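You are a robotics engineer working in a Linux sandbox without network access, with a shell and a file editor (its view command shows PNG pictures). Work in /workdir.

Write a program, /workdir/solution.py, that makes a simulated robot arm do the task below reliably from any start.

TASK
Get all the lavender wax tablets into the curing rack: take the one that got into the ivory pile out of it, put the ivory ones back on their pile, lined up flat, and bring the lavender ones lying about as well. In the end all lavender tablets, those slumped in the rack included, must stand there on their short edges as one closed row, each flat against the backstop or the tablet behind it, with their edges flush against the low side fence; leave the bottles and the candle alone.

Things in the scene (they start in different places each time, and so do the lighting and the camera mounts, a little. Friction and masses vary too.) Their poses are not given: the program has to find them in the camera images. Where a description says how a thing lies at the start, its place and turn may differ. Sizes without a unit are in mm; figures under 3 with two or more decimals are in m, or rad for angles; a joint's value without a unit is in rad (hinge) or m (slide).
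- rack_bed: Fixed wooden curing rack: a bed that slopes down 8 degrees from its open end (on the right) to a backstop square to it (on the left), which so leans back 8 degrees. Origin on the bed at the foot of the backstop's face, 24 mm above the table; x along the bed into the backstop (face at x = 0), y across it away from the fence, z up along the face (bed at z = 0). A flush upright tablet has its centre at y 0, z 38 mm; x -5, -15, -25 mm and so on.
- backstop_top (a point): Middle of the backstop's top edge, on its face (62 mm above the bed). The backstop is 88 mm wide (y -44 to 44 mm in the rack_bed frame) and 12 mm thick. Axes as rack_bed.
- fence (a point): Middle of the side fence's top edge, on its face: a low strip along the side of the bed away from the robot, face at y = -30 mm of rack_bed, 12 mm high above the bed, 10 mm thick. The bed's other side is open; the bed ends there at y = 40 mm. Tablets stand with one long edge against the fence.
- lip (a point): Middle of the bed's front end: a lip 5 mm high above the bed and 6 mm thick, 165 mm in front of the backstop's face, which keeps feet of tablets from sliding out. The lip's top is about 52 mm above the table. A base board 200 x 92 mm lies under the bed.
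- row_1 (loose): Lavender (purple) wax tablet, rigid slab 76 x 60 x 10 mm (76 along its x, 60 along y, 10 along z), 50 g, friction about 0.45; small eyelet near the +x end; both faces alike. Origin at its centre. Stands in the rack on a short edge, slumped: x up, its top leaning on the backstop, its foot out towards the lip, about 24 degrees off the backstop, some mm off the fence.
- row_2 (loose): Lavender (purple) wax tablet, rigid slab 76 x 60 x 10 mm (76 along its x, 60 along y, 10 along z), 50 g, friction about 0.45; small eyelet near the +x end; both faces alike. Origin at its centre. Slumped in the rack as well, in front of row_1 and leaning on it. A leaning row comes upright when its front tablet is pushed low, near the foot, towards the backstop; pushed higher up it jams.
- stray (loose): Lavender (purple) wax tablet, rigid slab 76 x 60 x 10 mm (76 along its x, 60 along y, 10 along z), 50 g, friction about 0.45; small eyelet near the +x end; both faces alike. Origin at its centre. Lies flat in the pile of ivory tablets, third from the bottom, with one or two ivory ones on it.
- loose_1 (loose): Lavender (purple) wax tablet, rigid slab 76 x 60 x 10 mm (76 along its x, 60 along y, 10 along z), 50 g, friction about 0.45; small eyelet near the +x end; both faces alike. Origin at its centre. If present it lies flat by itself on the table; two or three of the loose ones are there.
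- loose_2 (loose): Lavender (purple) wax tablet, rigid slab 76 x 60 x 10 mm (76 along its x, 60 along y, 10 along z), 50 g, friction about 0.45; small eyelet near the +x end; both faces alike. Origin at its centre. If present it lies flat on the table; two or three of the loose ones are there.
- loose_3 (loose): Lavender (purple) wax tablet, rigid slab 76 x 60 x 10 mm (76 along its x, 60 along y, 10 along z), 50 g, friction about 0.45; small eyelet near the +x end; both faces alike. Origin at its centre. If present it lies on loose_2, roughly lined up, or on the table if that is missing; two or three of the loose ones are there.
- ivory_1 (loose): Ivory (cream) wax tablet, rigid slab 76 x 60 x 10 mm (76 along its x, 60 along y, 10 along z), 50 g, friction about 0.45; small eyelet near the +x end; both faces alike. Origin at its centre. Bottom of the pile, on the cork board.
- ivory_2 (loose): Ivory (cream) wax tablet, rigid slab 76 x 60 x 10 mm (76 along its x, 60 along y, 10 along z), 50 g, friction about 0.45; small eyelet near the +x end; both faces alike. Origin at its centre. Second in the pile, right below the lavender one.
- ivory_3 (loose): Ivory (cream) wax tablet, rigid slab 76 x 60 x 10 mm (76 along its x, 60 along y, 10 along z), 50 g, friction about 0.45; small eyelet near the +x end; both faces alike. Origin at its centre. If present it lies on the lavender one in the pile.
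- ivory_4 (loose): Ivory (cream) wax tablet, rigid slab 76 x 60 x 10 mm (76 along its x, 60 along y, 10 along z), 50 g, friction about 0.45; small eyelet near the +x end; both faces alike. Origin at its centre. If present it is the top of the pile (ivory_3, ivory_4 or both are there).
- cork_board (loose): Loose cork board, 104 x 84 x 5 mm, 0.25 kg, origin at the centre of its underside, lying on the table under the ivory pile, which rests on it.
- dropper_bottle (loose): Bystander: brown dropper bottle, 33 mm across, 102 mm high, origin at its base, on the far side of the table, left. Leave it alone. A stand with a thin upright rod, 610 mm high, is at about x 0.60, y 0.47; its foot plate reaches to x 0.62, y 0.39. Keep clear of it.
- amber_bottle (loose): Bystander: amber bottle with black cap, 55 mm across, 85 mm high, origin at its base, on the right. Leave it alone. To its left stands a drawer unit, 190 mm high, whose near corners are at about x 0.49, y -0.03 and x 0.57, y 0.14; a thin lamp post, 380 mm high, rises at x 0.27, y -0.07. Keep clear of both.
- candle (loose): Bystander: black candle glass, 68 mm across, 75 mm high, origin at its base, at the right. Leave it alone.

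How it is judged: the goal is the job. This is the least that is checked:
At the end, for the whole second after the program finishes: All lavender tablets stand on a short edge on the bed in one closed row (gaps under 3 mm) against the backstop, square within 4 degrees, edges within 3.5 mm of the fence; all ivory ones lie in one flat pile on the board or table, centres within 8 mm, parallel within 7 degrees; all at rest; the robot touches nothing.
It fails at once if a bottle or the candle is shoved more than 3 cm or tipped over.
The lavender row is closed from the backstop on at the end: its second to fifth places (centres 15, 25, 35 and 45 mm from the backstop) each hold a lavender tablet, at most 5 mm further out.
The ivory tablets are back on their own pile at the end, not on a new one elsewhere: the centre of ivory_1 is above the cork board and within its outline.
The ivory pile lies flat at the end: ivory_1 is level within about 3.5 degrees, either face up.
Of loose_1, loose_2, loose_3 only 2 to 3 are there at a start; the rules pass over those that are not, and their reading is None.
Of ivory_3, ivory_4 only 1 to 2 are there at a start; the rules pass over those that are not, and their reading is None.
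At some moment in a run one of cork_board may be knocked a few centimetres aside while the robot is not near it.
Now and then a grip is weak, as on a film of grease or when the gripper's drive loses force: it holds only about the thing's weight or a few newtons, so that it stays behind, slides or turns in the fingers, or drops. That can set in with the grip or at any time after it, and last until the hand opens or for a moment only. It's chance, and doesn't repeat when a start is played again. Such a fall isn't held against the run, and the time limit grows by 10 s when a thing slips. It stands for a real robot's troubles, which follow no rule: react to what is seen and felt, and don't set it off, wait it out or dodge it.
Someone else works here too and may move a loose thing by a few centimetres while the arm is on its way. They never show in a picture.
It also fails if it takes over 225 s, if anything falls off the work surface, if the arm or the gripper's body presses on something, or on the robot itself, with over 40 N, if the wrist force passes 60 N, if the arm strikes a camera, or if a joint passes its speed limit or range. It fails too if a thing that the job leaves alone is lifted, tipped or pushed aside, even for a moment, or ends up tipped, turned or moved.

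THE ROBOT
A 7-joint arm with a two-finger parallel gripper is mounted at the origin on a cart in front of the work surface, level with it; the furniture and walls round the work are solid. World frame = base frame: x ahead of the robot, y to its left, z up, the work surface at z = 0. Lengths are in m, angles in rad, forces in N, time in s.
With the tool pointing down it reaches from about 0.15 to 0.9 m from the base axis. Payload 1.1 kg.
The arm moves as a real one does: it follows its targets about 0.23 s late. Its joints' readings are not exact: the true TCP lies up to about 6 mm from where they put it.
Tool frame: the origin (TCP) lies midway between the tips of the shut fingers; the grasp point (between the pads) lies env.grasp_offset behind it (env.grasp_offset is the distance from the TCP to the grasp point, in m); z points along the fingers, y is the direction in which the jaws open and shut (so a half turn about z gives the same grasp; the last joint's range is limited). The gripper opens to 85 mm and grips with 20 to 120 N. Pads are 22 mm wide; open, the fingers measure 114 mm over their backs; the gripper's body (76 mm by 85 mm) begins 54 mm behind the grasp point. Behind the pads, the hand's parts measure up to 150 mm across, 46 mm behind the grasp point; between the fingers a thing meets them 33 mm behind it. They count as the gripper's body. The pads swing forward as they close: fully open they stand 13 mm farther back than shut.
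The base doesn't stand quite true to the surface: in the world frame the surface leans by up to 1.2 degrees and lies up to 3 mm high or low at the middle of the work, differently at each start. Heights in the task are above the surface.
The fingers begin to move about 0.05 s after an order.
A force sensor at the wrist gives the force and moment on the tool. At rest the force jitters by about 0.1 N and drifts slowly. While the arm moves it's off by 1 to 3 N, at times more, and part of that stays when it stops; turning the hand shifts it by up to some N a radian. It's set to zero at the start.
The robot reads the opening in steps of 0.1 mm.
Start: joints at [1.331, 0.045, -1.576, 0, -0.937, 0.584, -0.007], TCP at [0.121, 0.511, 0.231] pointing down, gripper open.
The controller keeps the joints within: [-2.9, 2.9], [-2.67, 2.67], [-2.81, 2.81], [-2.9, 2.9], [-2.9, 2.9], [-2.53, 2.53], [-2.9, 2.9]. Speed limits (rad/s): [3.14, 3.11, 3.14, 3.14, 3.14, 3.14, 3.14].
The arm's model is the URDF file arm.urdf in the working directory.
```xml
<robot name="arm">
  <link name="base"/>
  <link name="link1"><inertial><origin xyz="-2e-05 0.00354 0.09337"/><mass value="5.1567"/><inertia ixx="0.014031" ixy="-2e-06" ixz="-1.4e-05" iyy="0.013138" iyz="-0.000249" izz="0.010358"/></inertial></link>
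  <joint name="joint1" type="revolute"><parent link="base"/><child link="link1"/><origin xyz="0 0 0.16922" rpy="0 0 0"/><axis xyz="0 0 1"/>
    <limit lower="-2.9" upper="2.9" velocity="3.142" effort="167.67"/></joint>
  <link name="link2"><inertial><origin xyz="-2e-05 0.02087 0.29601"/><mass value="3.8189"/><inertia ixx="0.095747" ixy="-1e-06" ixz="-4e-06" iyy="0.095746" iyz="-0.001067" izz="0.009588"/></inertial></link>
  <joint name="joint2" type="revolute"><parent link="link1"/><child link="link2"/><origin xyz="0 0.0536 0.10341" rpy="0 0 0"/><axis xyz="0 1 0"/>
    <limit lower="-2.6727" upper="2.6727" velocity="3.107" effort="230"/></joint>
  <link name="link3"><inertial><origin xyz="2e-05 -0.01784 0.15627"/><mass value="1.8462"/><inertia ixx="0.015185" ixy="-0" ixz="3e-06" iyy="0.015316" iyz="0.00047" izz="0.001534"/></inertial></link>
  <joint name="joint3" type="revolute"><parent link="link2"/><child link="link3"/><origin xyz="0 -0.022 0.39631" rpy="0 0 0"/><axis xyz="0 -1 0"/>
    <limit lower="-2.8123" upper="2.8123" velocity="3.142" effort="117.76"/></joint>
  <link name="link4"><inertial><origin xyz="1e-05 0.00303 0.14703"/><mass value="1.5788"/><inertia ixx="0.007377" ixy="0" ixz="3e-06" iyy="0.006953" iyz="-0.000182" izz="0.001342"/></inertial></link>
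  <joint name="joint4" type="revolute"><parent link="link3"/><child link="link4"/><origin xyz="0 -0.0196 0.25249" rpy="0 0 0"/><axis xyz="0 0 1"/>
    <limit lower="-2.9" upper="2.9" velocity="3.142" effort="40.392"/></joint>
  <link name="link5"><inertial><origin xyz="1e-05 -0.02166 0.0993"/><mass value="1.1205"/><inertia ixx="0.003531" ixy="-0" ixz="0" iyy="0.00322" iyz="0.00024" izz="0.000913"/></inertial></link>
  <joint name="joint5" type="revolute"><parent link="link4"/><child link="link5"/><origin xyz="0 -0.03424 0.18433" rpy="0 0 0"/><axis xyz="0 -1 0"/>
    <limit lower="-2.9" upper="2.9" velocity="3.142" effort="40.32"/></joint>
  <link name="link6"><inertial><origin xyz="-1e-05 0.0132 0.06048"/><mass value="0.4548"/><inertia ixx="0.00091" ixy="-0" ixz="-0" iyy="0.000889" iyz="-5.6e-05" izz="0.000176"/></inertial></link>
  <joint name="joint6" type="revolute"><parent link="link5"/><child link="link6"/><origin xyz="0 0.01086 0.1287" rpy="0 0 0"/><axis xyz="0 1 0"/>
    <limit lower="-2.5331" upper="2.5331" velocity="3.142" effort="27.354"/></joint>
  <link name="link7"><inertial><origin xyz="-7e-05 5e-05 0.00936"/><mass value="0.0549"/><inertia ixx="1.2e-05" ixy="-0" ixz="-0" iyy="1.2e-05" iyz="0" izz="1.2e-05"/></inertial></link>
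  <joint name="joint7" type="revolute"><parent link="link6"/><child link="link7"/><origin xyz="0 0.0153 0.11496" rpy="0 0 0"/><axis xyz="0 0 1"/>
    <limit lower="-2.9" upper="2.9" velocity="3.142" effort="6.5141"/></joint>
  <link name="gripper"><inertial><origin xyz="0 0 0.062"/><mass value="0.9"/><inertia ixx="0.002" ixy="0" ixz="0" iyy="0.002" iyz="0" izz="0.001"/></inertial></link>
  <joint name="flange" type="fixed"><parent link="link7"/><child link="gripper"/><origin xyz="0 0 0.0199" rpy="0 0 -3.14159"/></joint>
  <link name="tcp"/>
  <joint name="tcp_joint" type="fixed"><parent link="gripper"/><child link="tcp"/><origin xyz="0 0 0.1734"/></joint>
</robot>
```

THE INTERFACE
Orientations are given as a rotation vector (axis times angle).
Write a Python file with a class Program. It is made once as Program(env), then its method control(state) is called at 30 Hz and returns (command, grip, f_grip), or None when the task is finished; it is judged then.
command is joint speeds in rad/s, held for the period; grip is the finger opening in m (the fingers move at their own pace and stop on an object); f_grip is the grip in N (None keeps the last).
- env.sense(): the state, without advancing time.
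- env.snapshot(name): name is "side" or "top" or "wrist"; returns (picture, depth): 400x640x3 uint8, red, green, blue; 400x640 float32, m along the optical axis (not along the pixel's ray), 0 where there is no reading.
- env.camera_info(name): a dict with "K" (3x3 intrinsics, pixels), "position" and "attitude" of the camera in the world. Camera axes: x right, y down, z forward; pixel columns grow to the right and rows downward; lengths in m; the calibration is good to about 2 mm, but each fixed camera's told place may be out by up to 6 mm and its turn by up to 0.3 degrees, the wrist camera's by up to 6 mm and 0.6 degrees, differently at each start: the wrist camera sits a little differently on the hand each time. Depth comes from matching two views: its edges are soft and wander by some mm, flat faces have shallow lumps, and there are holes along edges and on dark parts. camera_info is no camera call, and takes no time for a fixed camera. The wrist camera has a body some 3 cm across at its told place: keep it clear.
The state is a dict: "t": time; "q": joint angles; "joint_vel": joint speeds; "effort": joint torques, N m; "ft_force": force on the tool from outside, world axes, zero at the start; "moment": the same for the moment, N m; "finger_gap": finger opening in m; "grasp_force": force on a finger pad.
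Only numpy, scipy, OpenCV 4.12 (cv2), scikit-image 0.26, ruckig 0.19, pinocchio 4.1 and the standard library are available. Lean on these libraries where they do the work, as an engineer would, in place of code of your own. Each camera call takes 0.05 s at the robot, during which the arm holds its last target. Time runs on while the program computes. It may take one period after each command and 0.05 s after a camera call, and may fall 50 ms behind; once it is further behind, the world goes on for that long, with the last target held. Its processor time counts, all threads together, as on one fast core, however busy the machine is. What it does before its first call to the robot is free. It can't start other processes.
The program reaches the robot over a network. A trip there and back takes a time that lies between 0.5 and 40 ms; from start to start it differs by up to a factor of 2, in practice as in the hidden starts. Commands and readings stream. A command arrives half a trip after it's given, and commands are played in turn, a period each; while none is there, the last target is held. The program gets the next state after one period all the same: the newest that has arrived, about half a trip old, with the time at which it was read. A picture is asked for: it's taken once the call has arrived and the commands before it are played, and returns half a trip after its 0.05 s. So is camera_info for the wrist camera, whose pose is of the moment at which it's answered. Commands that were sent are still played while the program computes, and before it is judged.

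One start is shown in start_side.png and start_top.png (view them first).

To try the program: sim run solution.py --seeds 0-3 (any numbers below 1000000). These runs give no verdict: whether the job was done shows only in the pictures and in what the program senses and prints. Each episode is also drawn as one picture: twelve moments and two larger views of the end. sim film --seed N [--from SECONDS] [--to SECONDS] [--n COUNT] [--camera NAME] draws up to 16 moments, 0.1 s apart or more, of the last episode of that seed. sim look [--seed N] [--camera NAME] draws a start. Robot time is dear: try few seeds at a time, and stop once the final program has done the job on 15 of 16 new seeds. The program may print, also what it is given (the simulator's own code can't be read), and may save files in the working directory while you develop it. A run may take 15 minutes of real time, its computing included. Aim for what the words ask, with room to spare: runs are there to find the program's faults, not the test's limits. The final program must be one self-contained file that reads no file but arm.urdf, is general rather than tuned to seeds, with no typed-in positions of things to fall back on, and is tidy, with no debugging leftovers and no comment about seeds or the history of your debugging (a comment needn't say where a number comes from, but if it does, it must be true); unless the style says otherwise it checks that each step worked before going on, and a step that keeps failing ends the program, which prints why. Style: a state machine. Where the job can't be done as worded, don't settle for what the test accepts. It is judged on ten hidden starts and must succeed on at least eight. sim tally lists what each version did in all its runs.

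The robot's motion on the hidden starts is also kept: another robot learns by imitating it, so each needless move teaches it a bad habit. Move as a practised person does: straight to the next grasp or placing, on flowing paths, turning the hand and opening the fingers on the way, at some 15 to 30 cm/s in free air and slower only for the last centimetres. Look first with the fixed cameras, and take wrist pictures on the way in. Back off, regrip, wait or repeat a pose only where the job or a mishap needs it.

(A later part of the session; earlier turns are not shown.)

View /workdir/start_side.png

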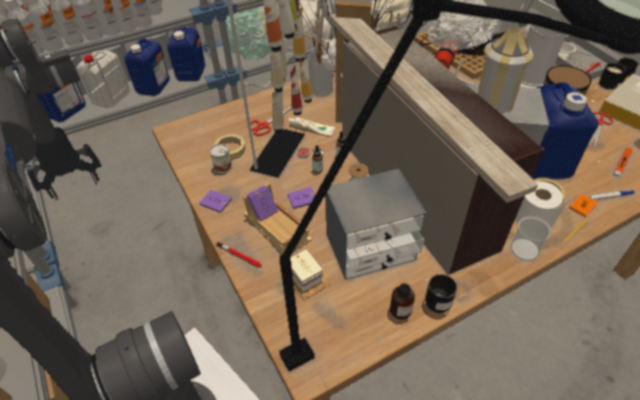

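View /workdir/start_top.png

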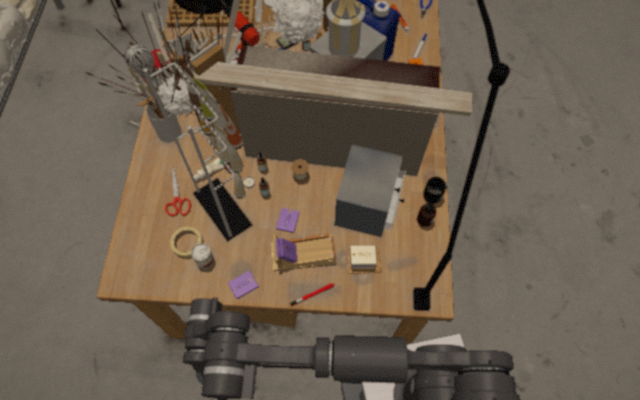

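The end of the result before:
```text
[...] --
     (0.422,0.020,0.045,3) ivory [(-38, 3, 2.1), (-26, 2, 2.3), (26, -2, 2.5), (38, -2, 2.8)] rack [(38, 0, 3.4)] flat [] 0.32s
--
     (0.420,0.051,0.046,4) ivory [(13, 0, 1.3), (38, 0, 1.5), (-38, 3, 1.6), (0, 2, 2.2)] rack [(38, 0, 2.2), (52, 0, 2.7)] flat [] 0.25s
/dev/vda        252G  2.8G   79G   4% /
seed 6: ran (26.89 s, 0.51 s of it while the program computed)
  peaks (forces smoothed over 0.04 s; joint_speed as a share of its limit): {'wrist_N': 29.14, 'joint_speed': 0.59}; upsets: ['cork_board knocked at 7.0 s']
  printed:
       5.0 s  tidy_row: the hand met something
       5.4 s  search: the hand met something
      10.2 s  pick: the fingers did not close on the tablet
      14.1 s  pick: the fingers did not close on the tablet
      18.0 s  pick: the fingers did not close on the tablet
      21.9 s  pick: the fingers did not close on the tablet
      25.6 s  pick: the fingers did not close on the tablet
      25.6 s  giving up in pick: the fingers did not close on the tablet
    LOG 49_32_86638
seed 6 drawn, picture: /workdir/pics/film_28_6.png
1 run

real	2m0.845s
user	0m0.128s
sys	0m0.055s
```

```bash
cd /workdir; cat > dev/lg.py <<'E'
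import sys;sys.path.insert(0,'.');sys.path.insert(0,'dev')
from u import *
import solution as S
def load(k):
    d=pickle.load(open(f'data/s{k}.pkl','rb'));arm=S.Arm();arm.base=d['base'];return d,arm
if __name__=='__main__':
    d,arm=load(sys.argv[1]);t0,t1=map(float,sys.argv[2:4]);mode=sys.argv[4] if len(sys.argv)>4 else 'w'
    if mode in 'wr':
      for l in d['log'][::int(sys.argv[5]) if len(sys.argv)>5 else 1]:
        if t0<=l['t']<=t1:
            T=np.eye(4)
            if mode=='r':T=S.inv([p for p in d['pics'] if p['t']<=t1][-1]['rack'])
            print(f"{l['t']:.2f} {l['name']:9s}",((T@arm.tcp(l['qc']))[:3,3]*1000).round(1),((T@arm.tcp(l['q']))[:3,3]*1000).round(1),(T[:3,:3]@l['ft_force']).round(1),round(l['finger_gap']*1000,1),round(l['grasp_force'],1),f"{l['cpu']*1000:.0f}ms")
    else:
      ims=[]
      for p in d['pics']:
        if t0<=p['t']<=t1:
            im=p['img'][...,::-1].copy()
            def draw(T,pts,col):
                c=S.apply(S.inv(p['cam'])@T,np.array(pts,float))
                if c[:,2].min()>.02:cv2.polylines(im,[np.int32((c@p['K'].T)[:,:2]/c[:,2:]*16)],1,col,1,cv2.LINE_AA,4)
            R=[[-.038,-.03,0],[.038,-.03,0],[.038,.03,0],[-.038,.03,0]]
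            for f,lav,h,seen in p['stacks']:draw(f,R,(0,255,0) if seen>=p['t'] else (0,0,255))
            if p['front'] is not None:draw(p['front'],R,(255,255,0))
            if p['load'] is not None:draw(p['tcp']@p['load'],R,(0,255,255))
            for lo,hi in S.RACK_PARTS:draw(p['rack'],[[lo[0],lo[1],hi[2]],[hi[0],lo[1],hi[2]],hi,[lo[0],hi[1],hi[2]]],(255,0,0))
            cv2.putText(im,f"{p['t']:.1f} {p['name']} {p['cpu']*1000:.0f}ms",(5,20),0,.6,(255,255,255),2);ims.append(im)
            print(f"{p['t']:.1f} {p['name']}",(p['rack'][:3,3]*1000).round(1),np.degrees(Rot.from_matrix(p['rack'][:3,:3]).as_euler('ZYX')).round(1),[((f[:3,3]*1000).round(1).tolist(),round(np.degrees(np.arctan2(f[1,0],f[0,0])),1).item(),round(h*1000,1)) for f,lav,h,seen in p['stacks'] if seen>=p['t']], p['load'] is not None and ((p['load'][:3,3]*1000).round(1),np.degrees(np.arctan2(p['load'][2,0],p['load'][0,0])).round(1).item()))
      ims=ims[:12]
      while len(ims)%3:ims.append(ims[0]*0)
      cv2.imwrite('pics/a.png',np.vstack([np.hstack(ims[i:i+3]) for i in range(0,len(ims),3)]))
E
python dev/lg.py 6 0 5.6 r 2;python dev/lg.py 6 9.2 10.5 w; python dev/lg.py 6 0 11 p
```

View /workdir/pics/a.png

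```text
0.00 survey    [110.6 397.5 214.5] [110.6 397.5 214.5] [0. 0. 0.] 85.4 0.0 484ms
0.28 tidy_row  [110.5 397.3 214.4] [110.6 397.5 214.5] [0.1 0.2 0.2] 85.1 0.0 0ms
0.34 tidy_row  [109.9 395.6 213.6] [110.6 397.5 214.5] [ 0.1 -0.1 -0.1] 79.4 0.0 0ms
0.41 tidy_row  [108.2 391.4 211.6] [110.6 397.4 214.5] [0.2 0.5 0.2] 70.5 0.0 0ms
0.47 tidy_row  [105.2 384.  208.1] [110.4 395.7 214.5] [-0.6  0.3 -1. ] 61.0 0.0 0ms
0.54 tidy_row  [100.7 373.2 203. ] [109.5 392.1 213.6] [0.9 0.5 0.4] 51.1 0.0 0ms
0.61 tidy_row  [ 94.8 359.1 196.4] [107.2 385.6 210.7] [-0.   0.   1.2] 40.9 0.0 0ms
0.68 tidy_row  [ 88.2 343.4 189.2] [103.3 375.6 206.1] [ 0.5  0.1 -0.3] 31.0 0.0 0ms
0.74 tidy_row  [ 81.5 327.6 181.8] [ 97.9 362.4 200.1] [-1.1  1.1  4. ] 30.1 0.0 0ms
0.81 tidy_row  [ 74.8 311.9 174.5] [ 91.6 347.1 193.4] [-1.   0.7  0.5] 29.9 0.0 0ms
0.88 tidy_row  [ 68.  296.1 167.2] [ 84.8 331.1 186.6] [-0.2 -2.3  0.2] 29.9 0.0 0ms
0.94 tidy_row  [ 61.2 280.4 159.9] [ 78.  315.1 180. ] [ 3.2 -0.1 -2.2] 29.9 0.0 0ms
1.01 tidy_row  [ 54.3 264.6 152.6] [ 70.8 299.2 173.4] [ 1.1 -0.2  0.4] 29.9 0.0 0ms
1.07 tidy_row  [ 47.4 248.8 145.5] [ 63.5 283.7 166.4] [-1.5 -0.1 -0.3] 29.9 0.0 0ms
1.14 tidy_row  [ 40.4 233.1 138.4] [ 56.  268.2 159. ] [ 0.  -1.7  2.4] 29.9 0.0 0ms
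1.21 tidy_row  [ 33.1 217.4 131.4] [ 49.1 252.5 151.8] [ 0.6 -1.8  0.7] 29.9 0.0 0ms
1.27 tidy_row  [ 25.7 201.7 124.5] [ 42.  236.6 144.6] [-2.4 -2.5  0.4] 29.9 0.0 1ms
1.34 tidy_row  [ 18.  186.2 117.6] [ 34.8 220.9 137.6] [-0.3 -1.9 -0.3] 29.9 0.0 0ms
1.41 tidy_row  [ 10.2 170.7 110.7] [ 27.4 205.2 130.6] [-0.7  0.6 -0.8] 29.9 0.0 0ms
1.48 tidy_row  [  2.4 155.3 103.7] [ 19.9 189.6 123.7] [-0.4 -0.7 -0.1] 29.9 0.0 0ms
1.54 tidy_row  [ -5.3 139.8  96.8] [ 12.2 174.1 116.8] [-2.4 -2.5  1.4] 29.9 0.0 0ms
1.66 tidy_row  [-12.9 124.3  90. ] [ -1.3 147.2 104.8] [-2.2  0.9  0. ] 29.9 0.0 0ms
1.73 tidy_row  [-20.3 108.5  83.4] [ -8.3 134.3  98.7] [-1.2  0.9 -0.8] 29.9 0.0 0ms
1.79 tidy_row  [-27.6  92.5  77.1] [-14.3 121.9  93.5] [ 0.6 -0.6 -0.1] 29.9 0.0 0ms
1.86 tidy_row  [-35.   76.3  71.1] [-20.2 108.4  88.2] [-1.1  1.1 -0.7] 29.9 0.0 1ms
1.93 tidy_row  [-42.8  60.5  65. ] [-26.7  93.9  82.5] [-0.3  0.4 -1.4] 29.9 0.0 89ms
2.04 tidy_row  [-51.2  45.4  58.4] [-38.8  68.3  72.6] [-1.5  0.6 -0.3] 29.9 0.0 0ms
2.11 tidy_row  [-59.9  31.   51.4] [-45.4  55.8  67.7] [-1.1  0.3 -1.1] 29.9 0.0 0ms
2.17 tidy_row  [-68.3  17.8  43.6] [-52.   43.4  62.6] [-1.4 -0.3 -1.9] 29.9 0.0 85ms
2.30 tidy_row  [-74.7   7.4  34.9] [-65.7  21.4  51.1] [-0.2  0.4 -0. ] 29.9 0.0 0ms
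2.37 tidy_row  [-77.1   1.6  26.6] [-72.   12.5  45.2] [-0.5  2.  -1.3] 29.9 0.0 0ms
2.43 tidy_row  [-75.5  -0.1  19.3] [-76.7   4.6  38.8] [-2.2  0.1 -1.1] 29.9 0.0 0ms
2.50 tidy_row  [-72.5  -0.2  14. ] [-78.6  -0.3  31.5] [-3.6 -1.   0.2] 29.9 0.0 0ms
2.57 tidy_row  [-69.   -0.1  11.3] [-77.4  -1.9  24. ] [-1.4 -0.4  0.2] 29.9 0.0 0ms
2.63 tidy_row  [-65.9   0.   10.5] [-74.9  -2.1  17.5] [-1.5  0.4 -0.1] 29.9 0.0 0ms
2.70 tidy_row  [-63.8   0.1  10.3] [-71.3  -1.5  13.4] [-0.7  0.7 -0.8] 29.9 0.0 0ms
2.77 tidy_row  [-62.    0.1  10.2] [-67.7  -0.6  11.6] [-1.   0.7 -1.3] 29.9 0.0 0ms
2.83 tidy_row  [-60.5   0.2  10.1] [-64.8   0.2  10.8] [-1.9  0.2 -0.2] 29.9 0.0 0ms
2.90 tidy_row  [-59.    0.2  10.1] [-62.7   0.8  10.3] [-1.5  0.9 -0.9] 29.9 0.0 0ms
2.97 tidy_row  [-57.6   0.2  10.1] [-61.    1.2  10. ] [-1.6  0.5 -0.9] 29.9 0.0 0ms
3.03 tidy_row  [-56.2   0.2  10.1] [-59.5   1.7   9.6] [-1.3  1.  -0.8] 29.9 0.0 0ms
3.10 tidy_row  [-54.7   0.3  10. ] [-58.1   1.8   9.4] [-0.9  0.5 -0.5] 29.9 0.0 0ms
3.17 tidy_row  [-53.4   0.3  10. ] [-56.6   1.3   9.7] [-1.2  0.5 -0.2] 29.9 0.0 0ms
3.23 tidy_row  [-52.    0.4  10. ] [-55.2   0.7  10. ] [-1.   0.2 -0.1] 29.9 0.0 0ms
3.30 tidy_row  [-50.6   0.4  10. ] [-53.8   0.3  10.2] [-1.6  0.3 -0.6] 29.9 0.0 0ms
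3.37 tidy_row  [-49.2   0.4  10. ] [-52.3   0.1  10.4] [-1.2  0.7 -0.3] 29.9 0.0 0ms
3.43 tidy_row  [-47.8   0.5  10. ] [-50.9   0.1  10.4] [-1.4  0.5 -0.3] 29.9 0.0 0ms
3.50 tidy_row  [-46.4   0.6   9.9] [-49.6   0.   10.4] [-1.9  0.2 -0.6] 29.9 0.2 0ms
3.57 tidy_row  [-45.    0.6   9.9] [-48.2  -0.   10.4] [-2.5  0.5 -1. ] 29.9 0.2 0ms
3.63 tidy_row  [-43.6   0.7   9.9] [-46.8  -0.   10.4] [-2.4  0.8 -0.6] 29.9 0.2 0ms
3.70 tidy_row  [-42.2   0.7   9.9] [-45.4   0.   10.4] [-1.8  1.  -1. ] 29.9 0.2 0ms
3.77 tidy_row  [-40.8   0.8   9.9] [-43.9   0.1  10.5] [-2.3  1.  -0.4] 29.9 0.2 1ms
3.83 tidy_row  [-39.3   0.9   9.9] [-42.5   0.1  10.5] [-2.2  0.8 -1.1] 29.9 0.2 0ms
3.90 tidy_row  [-37.9   1.    9.9] [-41.1   0.2  10.5] [-1.6  0.6 -0.9] 29.9 0.2 0ms
3.97 tidy_row  [-36.4   1.1   9.9] [-39.7   0.3  10.5] [-1.   0.5 -1. ] 29.9 0.2 0ms
4.03 tidy_row  [-35.    1.1   9.9] [-38.2   0.3  10.5] [-2.1  0.6 -1.1] 29.9 0.2 0ms
4.10 tidy_row  [-33.5   1.2   9.8] [-36.7   0.4  10.5] [-2.1  0.5 -0.8] 29.9 0.2 0ms
4.17 tidy_row  [-32.1   1.3   9.8] [-35.3   0.5  10.5] [-1.7  0.6 -0.9] 29.9 0.2 0ms
4.23 tidy_row  [-30.5   1.4   9.8] [-33.8   0.6  10.5] [-1.8  0.1 -0.7] 29.9 0.2 0ms
4.30 tidy_row  [-29.    1.6   9.8] [-32.3   0.7  10.5] [-1.5  0.8 -0.4] 29.9 0.2 0ms
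4.37 tidy_row  [-27.4   1.7   9.8] [-30.8   0.8  10.4] [-1.2  0.3 -0.8] 29.9 0.2 1ms
4.43 tidy_row  [-25.9   1.8   9.8] [-29.3   0.9  10.4] [-1.5  0.6 -0.6] 29.9 0.2 0ms
4.50 tidy_row  [-24.7   1.9   9.8] [-27.7   1.   10.4] [-2.3  0.3 -1.2] 29.9 0.2 0ms
4.57 tidy_row  [-24.    2.    9.8] [-26.2   1.2  10.4] [-1.9  0.4 -0.6] 29.9 0.2 0ms
4.63 tidy_row  [-23.7   2.    9.8] [-25.    1.3  10.4] [-1.9  1.  -0.6] 29.9 0.2 0ms
4.70 tidy_row  [-24.8   1.3  10.4] [-24.5   1.3  10.3] [-15.    2.6   3.7] 30.1 6.8 0ms
4.77 tidy_row  [-25.5   1.4  10.6] [-24.5   0.1  10.3] [-3.3  3.6  0.4] 35.9 1.3 0ms
4.83 tidy_row  [-27.    1.6  11. ] [-24.2   0.9  10.4] [ 2.1  9.1 -5.2] 45.7 5.5 0ms
4.90 tidy_row  [-28.5   1.8  11.7] [-23.6   5.7  10.4] [  5.   14.  -13.7] 55.5 6.6 0ms
4.97 tidy_row  [-28.3   2.   12.3] [-23.2  10.5   9.9] [  7.6  17.  -13.3] 65.1 8.1 0ms
5.03 search    [-23.   12.7   9.6] [-22.9  14.9   9.3] [ 10.6  20.7 -15.7] 74.5 9.8 124ms
5.10 search    [-23.1  12.2   9.7] [-22.8  18.9   8.7] [ 10.2  21.8 -17.4] 83.1 10.5 0ms
5.17 search    [-23.4  10.3  10.2] [-22.6  18.5   8.9] [4.6 0.6 0.1] 84.8 2.4 0ms
5.23 search    [-24.1   6.1  11.3] [-23.1  10.   10. ] [-1.3 -0.7 -1.3] 85.0 0.0 0ms
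5.30 search    [-25.6  -1.4  14.3] [-22.6   6.8  11.8] [-0.9  0.7 -1.1] 85.0 0.0 0ms
5.37 recover   [-22.5   3.5  13.6] [-22.5   3.5  13.6] [-1.1  0.8 -1.3] 85.0 0.0 0ms
9.21 pick      [482.6 480.4  14.5] [479.3 478.   23. ] [-0.  -1.4  0.8] 76.1 0.0 0ms
9.24 pick      [482.7 480.5  14. ] [479.1 479.   20.8] [ 0.1 -1.5  0.1] 76.1 0.0 0ms
9.28 pick      [482.8 480.6  13.8] [479.3 479.7  19. ] [ 0.2 -0.6  0.5] 76.1 0.0 0ms
9.31 pick      [482.8 480.6  13.7] [479.8 480.3  17.6] [ 0.9 -0.3  1. ] 76.1 0.0 0ms
9.34 pick      [482.8 480.6  13.7] [480.3 480.7  16.6] [ 0.7 -0.4 -0.2] 76.1 0.0 0ms
9.38 pick      [482.8 480.6  13.7] [480.8 480.9  15.9] [ 1.2 -0.7  0.5] 76.1 0.0 1ms
9.41 pick      [482.8 480.6  13.7] [481.3 481.   15.5] [ 0.8 -0.4  0.4] 76.1 0.0 0ms
9.44 pick      [482.8 480.6  13.7] [481.7 481.1  15.3] [ 0.6 -0.5  0.5] 76.1 0.0 0ms
9.47 pick      [482.8 480.6  13.7] [482.  481.1  15.2] [ 0.  -0.4  0.5] 76.1 0.0 0ms
9.51 pick      [482.8 480.6  13.7] [482.3 481.1  15.2] [ 0.1 -0.7  0.5] 76.1 0.0 0ms
9.54 pick      [482.8 480.6  13.7] [482.5 481.2  15.2] [ 0.1 -0.5  0.8] 76.1 0.0 0ms
9.57 pick      [482.8 480.6  13.7] [482.7 481.2  15.2] [ 0.1 -0.5  0.9] 76.1 0.0 0ms
9.61 pick      [482.8 480.6  13.7] [482.8 481.2  15.2] [ 0.5 -0.8  1. ] 76.1 0.0 0ms
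9.64 pick      [482.8 480.6  13.7] [482.9 481.2  15.2] [ 0.2 -0.5  0.8] 76.1 0.0 0ms
9.68 pick      [482.8 480.6  13.7] [483.  481.1  15.1] [ 0.2 -0.5  0.9] 76.1 0.0 0ms
9.71 pick      [482.8 480.6  13.7] [483.1 481.1  15. ] [ 0.  -0.2  0.7] 76.1 0.0 76ms
9.79 pick      [482.8 480.6  13.7] [483.1 481.1  14.8] [ 0.2 -0.7  1. ] 76.1 0.0 0ms
9.82 pick      [482.8 480.6  13.7] [483.2 481.1  14.8] [ 0.3 -0.5  0.7] 74.6 0.0 0ms
9.86 pick      [482.8 480.6  13.7] [483.2 481.1  14.7] [ 0.2 -0.2  0.6] 70.2 0.0 0ms
9.89 pick      [482.8 480.6  13.7] [483.2 481.   14.7] [-0.  -0.3  0.7] 65.6 0.0 0ms
9.93 pick      [482.8 480.6  13.7] [483.2 481.   14.7] [ 0.1 -0.3  0.8] 60.7 0.0 0ms
9.96 pick      [482.8 480.6  13.7] [483.5 481.4  15.1] [-0.3 -0.4  9.3] 56.8 63.5 0ms
9.99 pick      [482.8 480.6  13.7] [483.8 481.6  15.3] [0.5 0.7 0.9] 56.5 63.5 0ms
10.03 pick      [482.8 480.6  13.7] [483.8 481.6  15.4] [-0.1 -0.5  2.4] 56.5 63.1 0ms
10.06 pick      [482.8 480.6  13.7] [483.8 481.6  15.3] [-0.2 -0.2  0.3] 58.0 30.2 0ms
10.09 pick      [482.8 480.6  13.7] [483.8 481.6  15.3] [-0.   0.3  1.3] 62.3 0.0 0ms
10.12 pick      [482.8 480.6  13.7] [483.7 481.5  15.2] [ 0.1 -0.   0.9] 67.0 0.0 0ms
10.16 pick      [482.8 480.6  13.7] [483.7 481.5  15.2] [0.3 0.  1. ] 71.7 0.0 0ms
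10.19 search    [482.8 480.6  13.7] [483.7 481.5  15.2] [ 0.  -0.1  1.2] 75.3 0.0 111ms
10.22 search    [482.8 480.5  13.9] [483.7 481.5  15.2] [-0.1 -0.3  1. ] 75.9 0.0 0ms
10.26 search    [482.7 480.4  14.3] [483.7 481.5  15.1] [ 0.4 -0.2  0.9] 75.9 0.0 0ms
10.29 search    [482.5 480.2  15.1] [483.7 481.5  15.1] [ 0.3 -0.1  0.8] 76.1 0.0 0ms
10.32 search    [482.3 479.8  16.3] [483.7 481.5  15.1] [-0.  -0.2  0.7] 76.1 0.0 0ms
10.36 search    [481.9 479.3  18.1] [483.7 481.5  15.1] [-0.2  0.2  1. ] 76.1 0.0 0ms
10.39 search    [481.5 478.7  20.6] [483.7 481.5  15.1] [-0.4 -0.4  0.3] 76.1 0.0 1ms
10.43 search    [481.  477.7  24.1] [483.8 481.5  15.3] [-0.8  0.3 -0.1] 76.1 0.0 0ms
10.46 search    [480.6 476.6  29.1] [484.3 480.9  15.9] [0.2 0.5 0.1] 76.1 0.0 1ms
10.49 search    [480.9 475.7  35.2] [484.6 480.   17.3] [ 0.1  1.1 -0. ] 76.1 0.0 0ms
1.6 tidy_row [493.7 331.5  25.7] [86.4  8.  -0. ] [] False
1.9 tidy_row [491.7 325.6  22.4] [83.6  7.9  0.5] [([484.7, 467.0, 19.2], 53.3, 19.8)] False
2.2 tidy_row [493.4 323.8  21.8] [82.9  7.7  0.8] [] False
5.4 search [493.4 323.8  21.8] [82.9  7.7  0.8] [] False
8.1 pick [493.4 323.8  21.8] [82.9  7.7  0.8] [] False
8.5 pick [493.4 323.8  21.8] [82.9  7.7  0.8] [] False
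8.8 pick [493.4 323.8  21.8] [82.9  7.7  0.8] [([476.2, 471.1, 17.4], 54.9, 20.0)] False
9.7 pick [493.4 323.8  21.8] [82.9  7.7  0.8] [([476.9, 471.8, 17.7], 54.6, 20.2)] False
```

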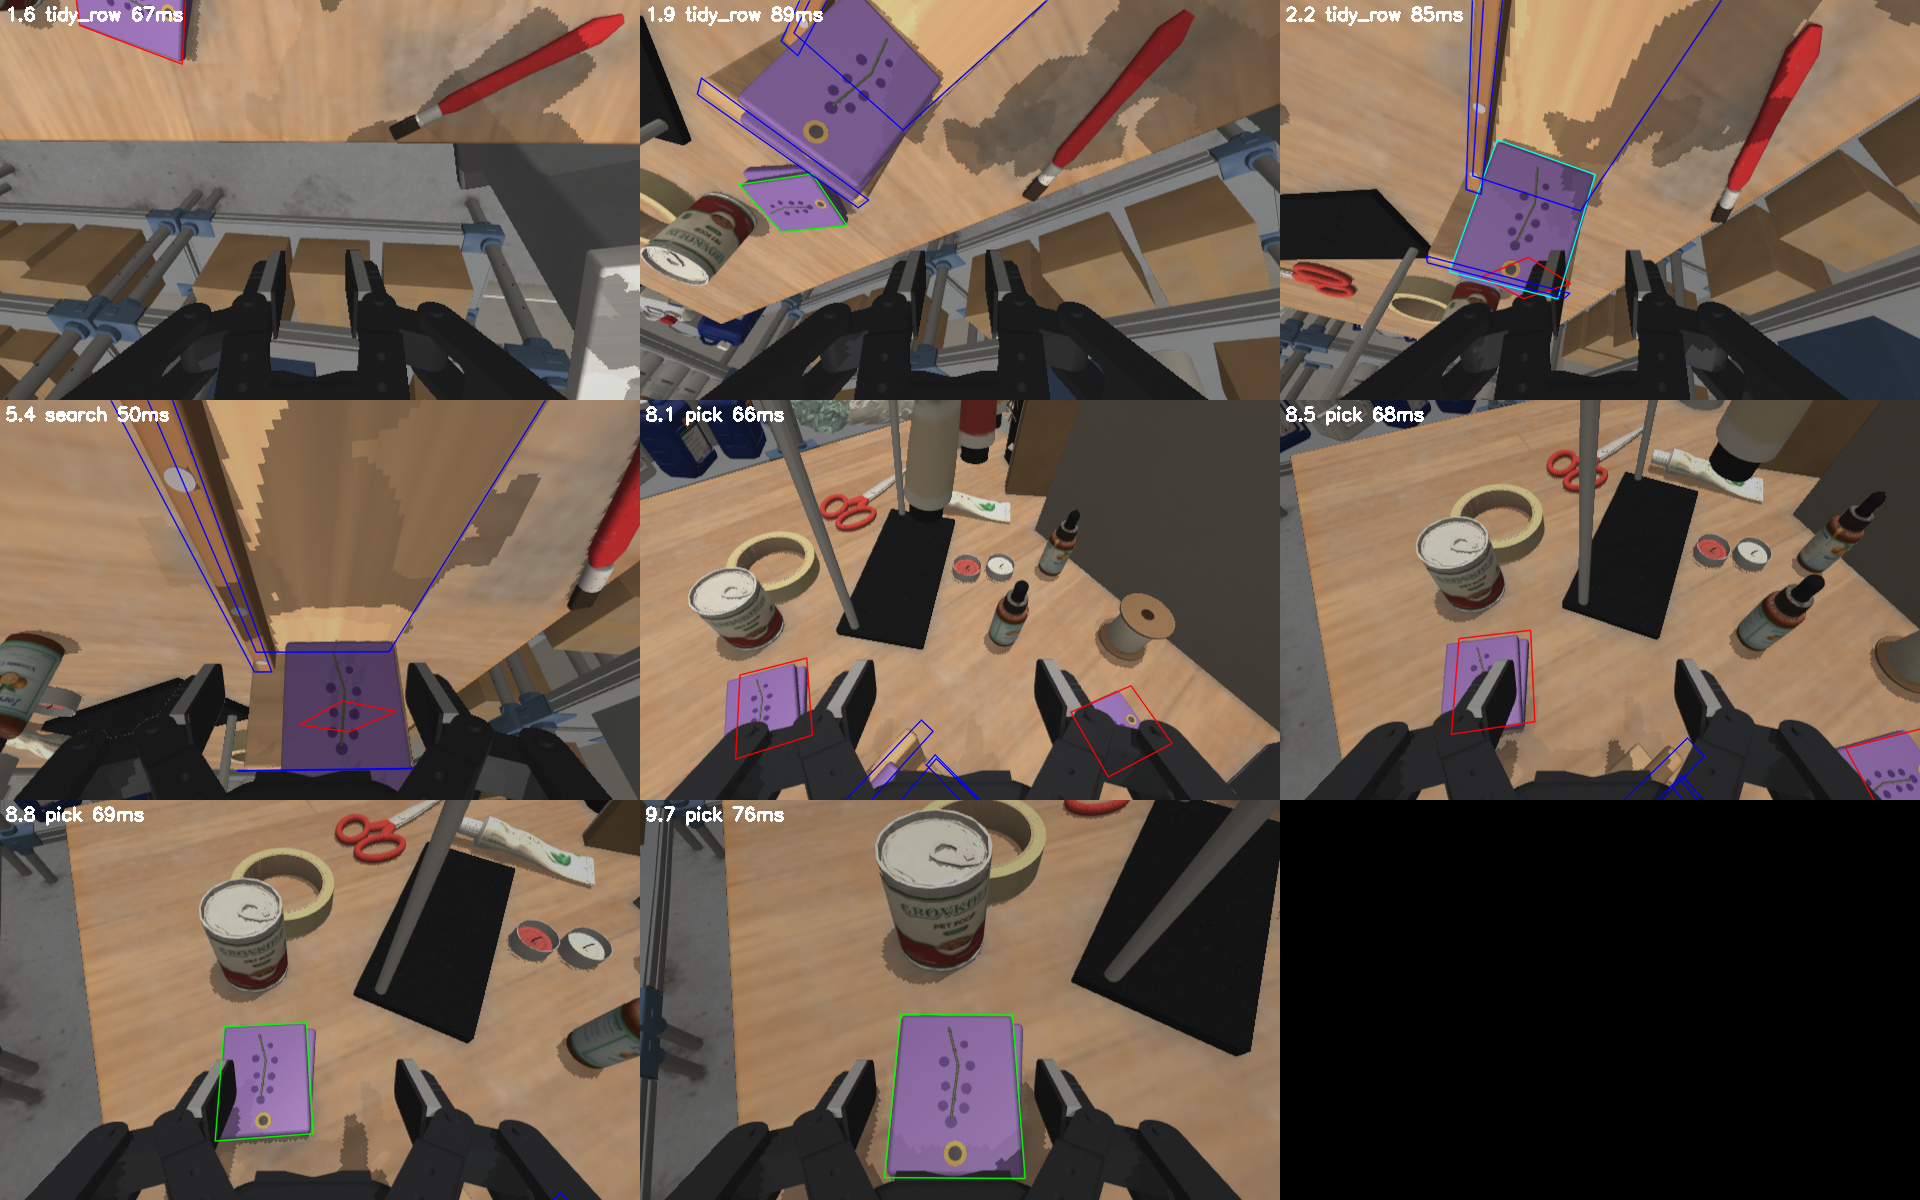

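```bash
cd /workdir; cat > dev/v7.py <<'E'
from lg import *
d,arm=load(6)
for l in d['log']:
    if 3.2<l['t']<3.6 or 4.2<l['t']<4.4 or 9.3<l['t']<9.95: print(round(l['t'],2),((l['q']-l['qc'])*1000).round(1))
def view(p): 
    v=S.View(p['img'],p['dep'],p['K'],p['cam'],p['tcp']);v.level();return v
ims=[]
for i in (1,2,3):
    p=d['pics'][i];v=view(p);w=S.apply(S.inv(p['rack']),v.points[v.valid]);cc=p['img'][v.valid][:,::-1];s=(w[:,0]>-.21)&(w[:,0]<.05)&(abs(w[:,1])<.06);w=w[s];cc=cc[s]
    def pl(a,b,s,W_,ox):
        im=np.full((560,W_,3),255,np.uint8)
        for g in range(-25,25):
            cv2.line(im,(ox+g*50,0),(ox+g*50,560),(220,220,255) if g else (0,0,255));cv2.line(im,(0,400+g*50),(W_,400+g*50),(220,220,255) if g else (0,0,255))
        u=(w[s,a]*5000+ox).astype(int);v=(400-w[s,b]*5000).astype(int);ok=(u>=0)&(u<W_)&(v>=0)&(v<560);im[v[ok],u[ok]]=cc[s][ok]*.7;return im
    ims.append(np.hstack([pl(0,2,w[:,0]<1,900,750),pl(1,2,w[:,0]<-.06,560,280)]))
cv2.imwrite('pics/a.png',np.vstack(ims))
import cProfile,pstats,off
pr=off.start(6);p=d['pics'][2]
pr.wrist_view=lambda:view(p)
cProfile.run('for i in range(10):pr.look(rack=True)','/tmp/pf');pstats.Stats('/tmp/pf').sort_stats('cumtime').print_stats(22)
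E
OMP_NUM_THREADS=1 python dev/v7.py
```

View /workdir/pics/a.png

```text
3.23 [-6.5 -3.3 -2.7 -1.5 -1.9  2.2 -4.3]
3.27 [-6.5 -3.3 -2.4 -1.5 -1.9  2.2 -4.3]
3.3 [-6.5 -3.2 -2.1 -1.5 -1.9  2.2 -4.3]
3.33 [-6.5 -3.2 -1.8 -1.5 -1.9  2.2 -4.3]
3.37 [-6.5 -3.2 -1.7 -1.5 -1.9  2.2 -4.3]
3.4 [-6.5 -3.1 -1.5 -1.5 -1.9  2.2 -4.3]
3.43 [-6.5 -3.1 -1.4 -1.5 -1.9  2.2 -4.2]
3.47 [-6.5 -3.1 -1.3 -1.5 -1.9  2.2 -4.2]
3.5 [-6.5 -3.  -1.3 -1.6 -1.9  2.1 -4.3]
3.53 [-6.5 -3.  -1.2 -1.7 -1.9  2.1 -4.3]
3.57 [-6.5 -3.  -1.2 -1.8 -1.8  2.1 -4.3]
4.23 [-6.8 -3.1 -1.1 -1.5 -2.   2.2 -4.5]
4.27 [-6.9 -3.2 -1.1 -1.5 -2.   2.3 -4.5]
4.3 [-7.  -3.2 -1.1 -1.5 -2.   2.3 -4.5]
4.33 [-7.  -3.2 -1.1 -1.5 -2.   2.3 -4.6]
4.37 [-7.  -3.2 -1.1 -1.5 -2.   2.3 -4.6]
9.31 [  4.7 -12.1  -8.  -16.   -8.   -6.4  17. ]
9.34 [  3.9  -8.9  -5.9 -10.4  -5.6  -4.8  11.4]
9.38 [ 3.1 -6.6 -4.2 -6.3 -3.9 -3.5  7.3]
9.41 [ 2.4 -5.  -3.  -3.7 -2.8 -2.7  4.6]
9.44 [ 1.9 -4.  -2.1 -2.4 -2.  -2.1  2.8]
9.47 [ 1.5 -3.4 -1.5 -1.7 -1.5 -1.7  1.7]
9.51 [ 1.2 -3.  -1.  -1.4 -1.2 -1.4  1. ]
9.54 [ 0.9 -2.7 -0.7 -1.1 -0.9 -1.1  0.6]
9.57 [ 0.7 -2.5 -0.4 -0.9 -0.7 -0.9  0.3]
9.61 [ 0.6 -2.3 -0.2 -0.7 -0.6 -0.8  0.2]
9.64 [ 0.4 -2.1 -0.  -0.6 -0.5 -0.7  0.1]
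9.68 [ 0.3 -1.8  0.1 -0.5 -0.4 -0.6  0. ]
9.71 [ 0.3 -1.6  0.2 -0.4 -0.3 -0.5 -0. ]
9.79 [ 0.1 -1.2  0.5 -0.3 -0.2 -0.3 -0. ]
9.82 [ 0.1 -1.1  0.5 -0.3 -0.2 -0.3 -0. ]
9.86 [ 0.1 -1.   0.6 -0.2 -0.1 -0.3 -0. ]
9.89 [ 0.  -0.9  0.6 -0.2 -0.1 -0.2 -0. ]
9.93 [ 0.  -0.8  0.7 -0.2 -0.1 -0.2 -0. ]
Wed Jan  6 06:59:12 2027    /tmp/pf

         41857 function calls (41855 primitive calls) in 0.530 seconds

   Ordered by: cumulative time
   List reduced from 192 to 22 due to restriction <22>

   ncalls  tottime  percall  cumtime  percall filename:lineno(function)
        1    0.000    0.000    0.530    0.530 {built-in method builtins.exec}
        1    0.000    0.000    0.530    0.530 <string>:1(<module>)
       10    0.010    0.001    0.529    0.053 /workdir/solution.py:891(look)
       10    0.032    0.003    0.294    0.029 /workdir/solution.py:549(fit_rack)
      160    0.089    0.001    0.214    0.001 /workdir/solution.py:110(box_distance)
       80    0.009    0.000    0.178    0.002 /workdir/solution.py:122(nearest_box)
      950    0.122    0.000    0.122    0.000 {method 'reduce' of 'numpy.ufunc' objects}
       20    0.013    0.001    0.090    0.004 /workdir/solution.py:490(whole_faces)
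      220    0.000    0.000    0.075    0.000 {method 'max' of 'numpy.ndarray' objects}
       10    0.000    0.000    0.047    0.005 /workdir/dev/v7.py:19(<lambda>)
       10    0.000    0.000    0.047    0.005 /workdir/dev/v7.py:5(view)
       30    0.013    0.000    0.041    0.001 /workdir/solution.py:134(dominant_plane)
       10    0.016    0.002    0.040    0.004 /workdir/solution.py:733(note_standing)
       10    0.022    0.002    0.029    0.003 /workdir/solution.py:433(__init__)
       10    0.008    0.001    0.023    0.002 /workdir/solution.py:721(note_relief)
       40    0.021    0.001    0.022    0.001 /workdir/solution.py:446(sample)
       90    0.002    0.000    0.020    0.000 /workdir/solution.py:129(fit_plane)
       10    0.004    0.000    0.018    0.002 /workdir/solution.py:449(level)
      190    0.017    0.000    0.017    0.000 /workdir/solution.py:84(apply)
```

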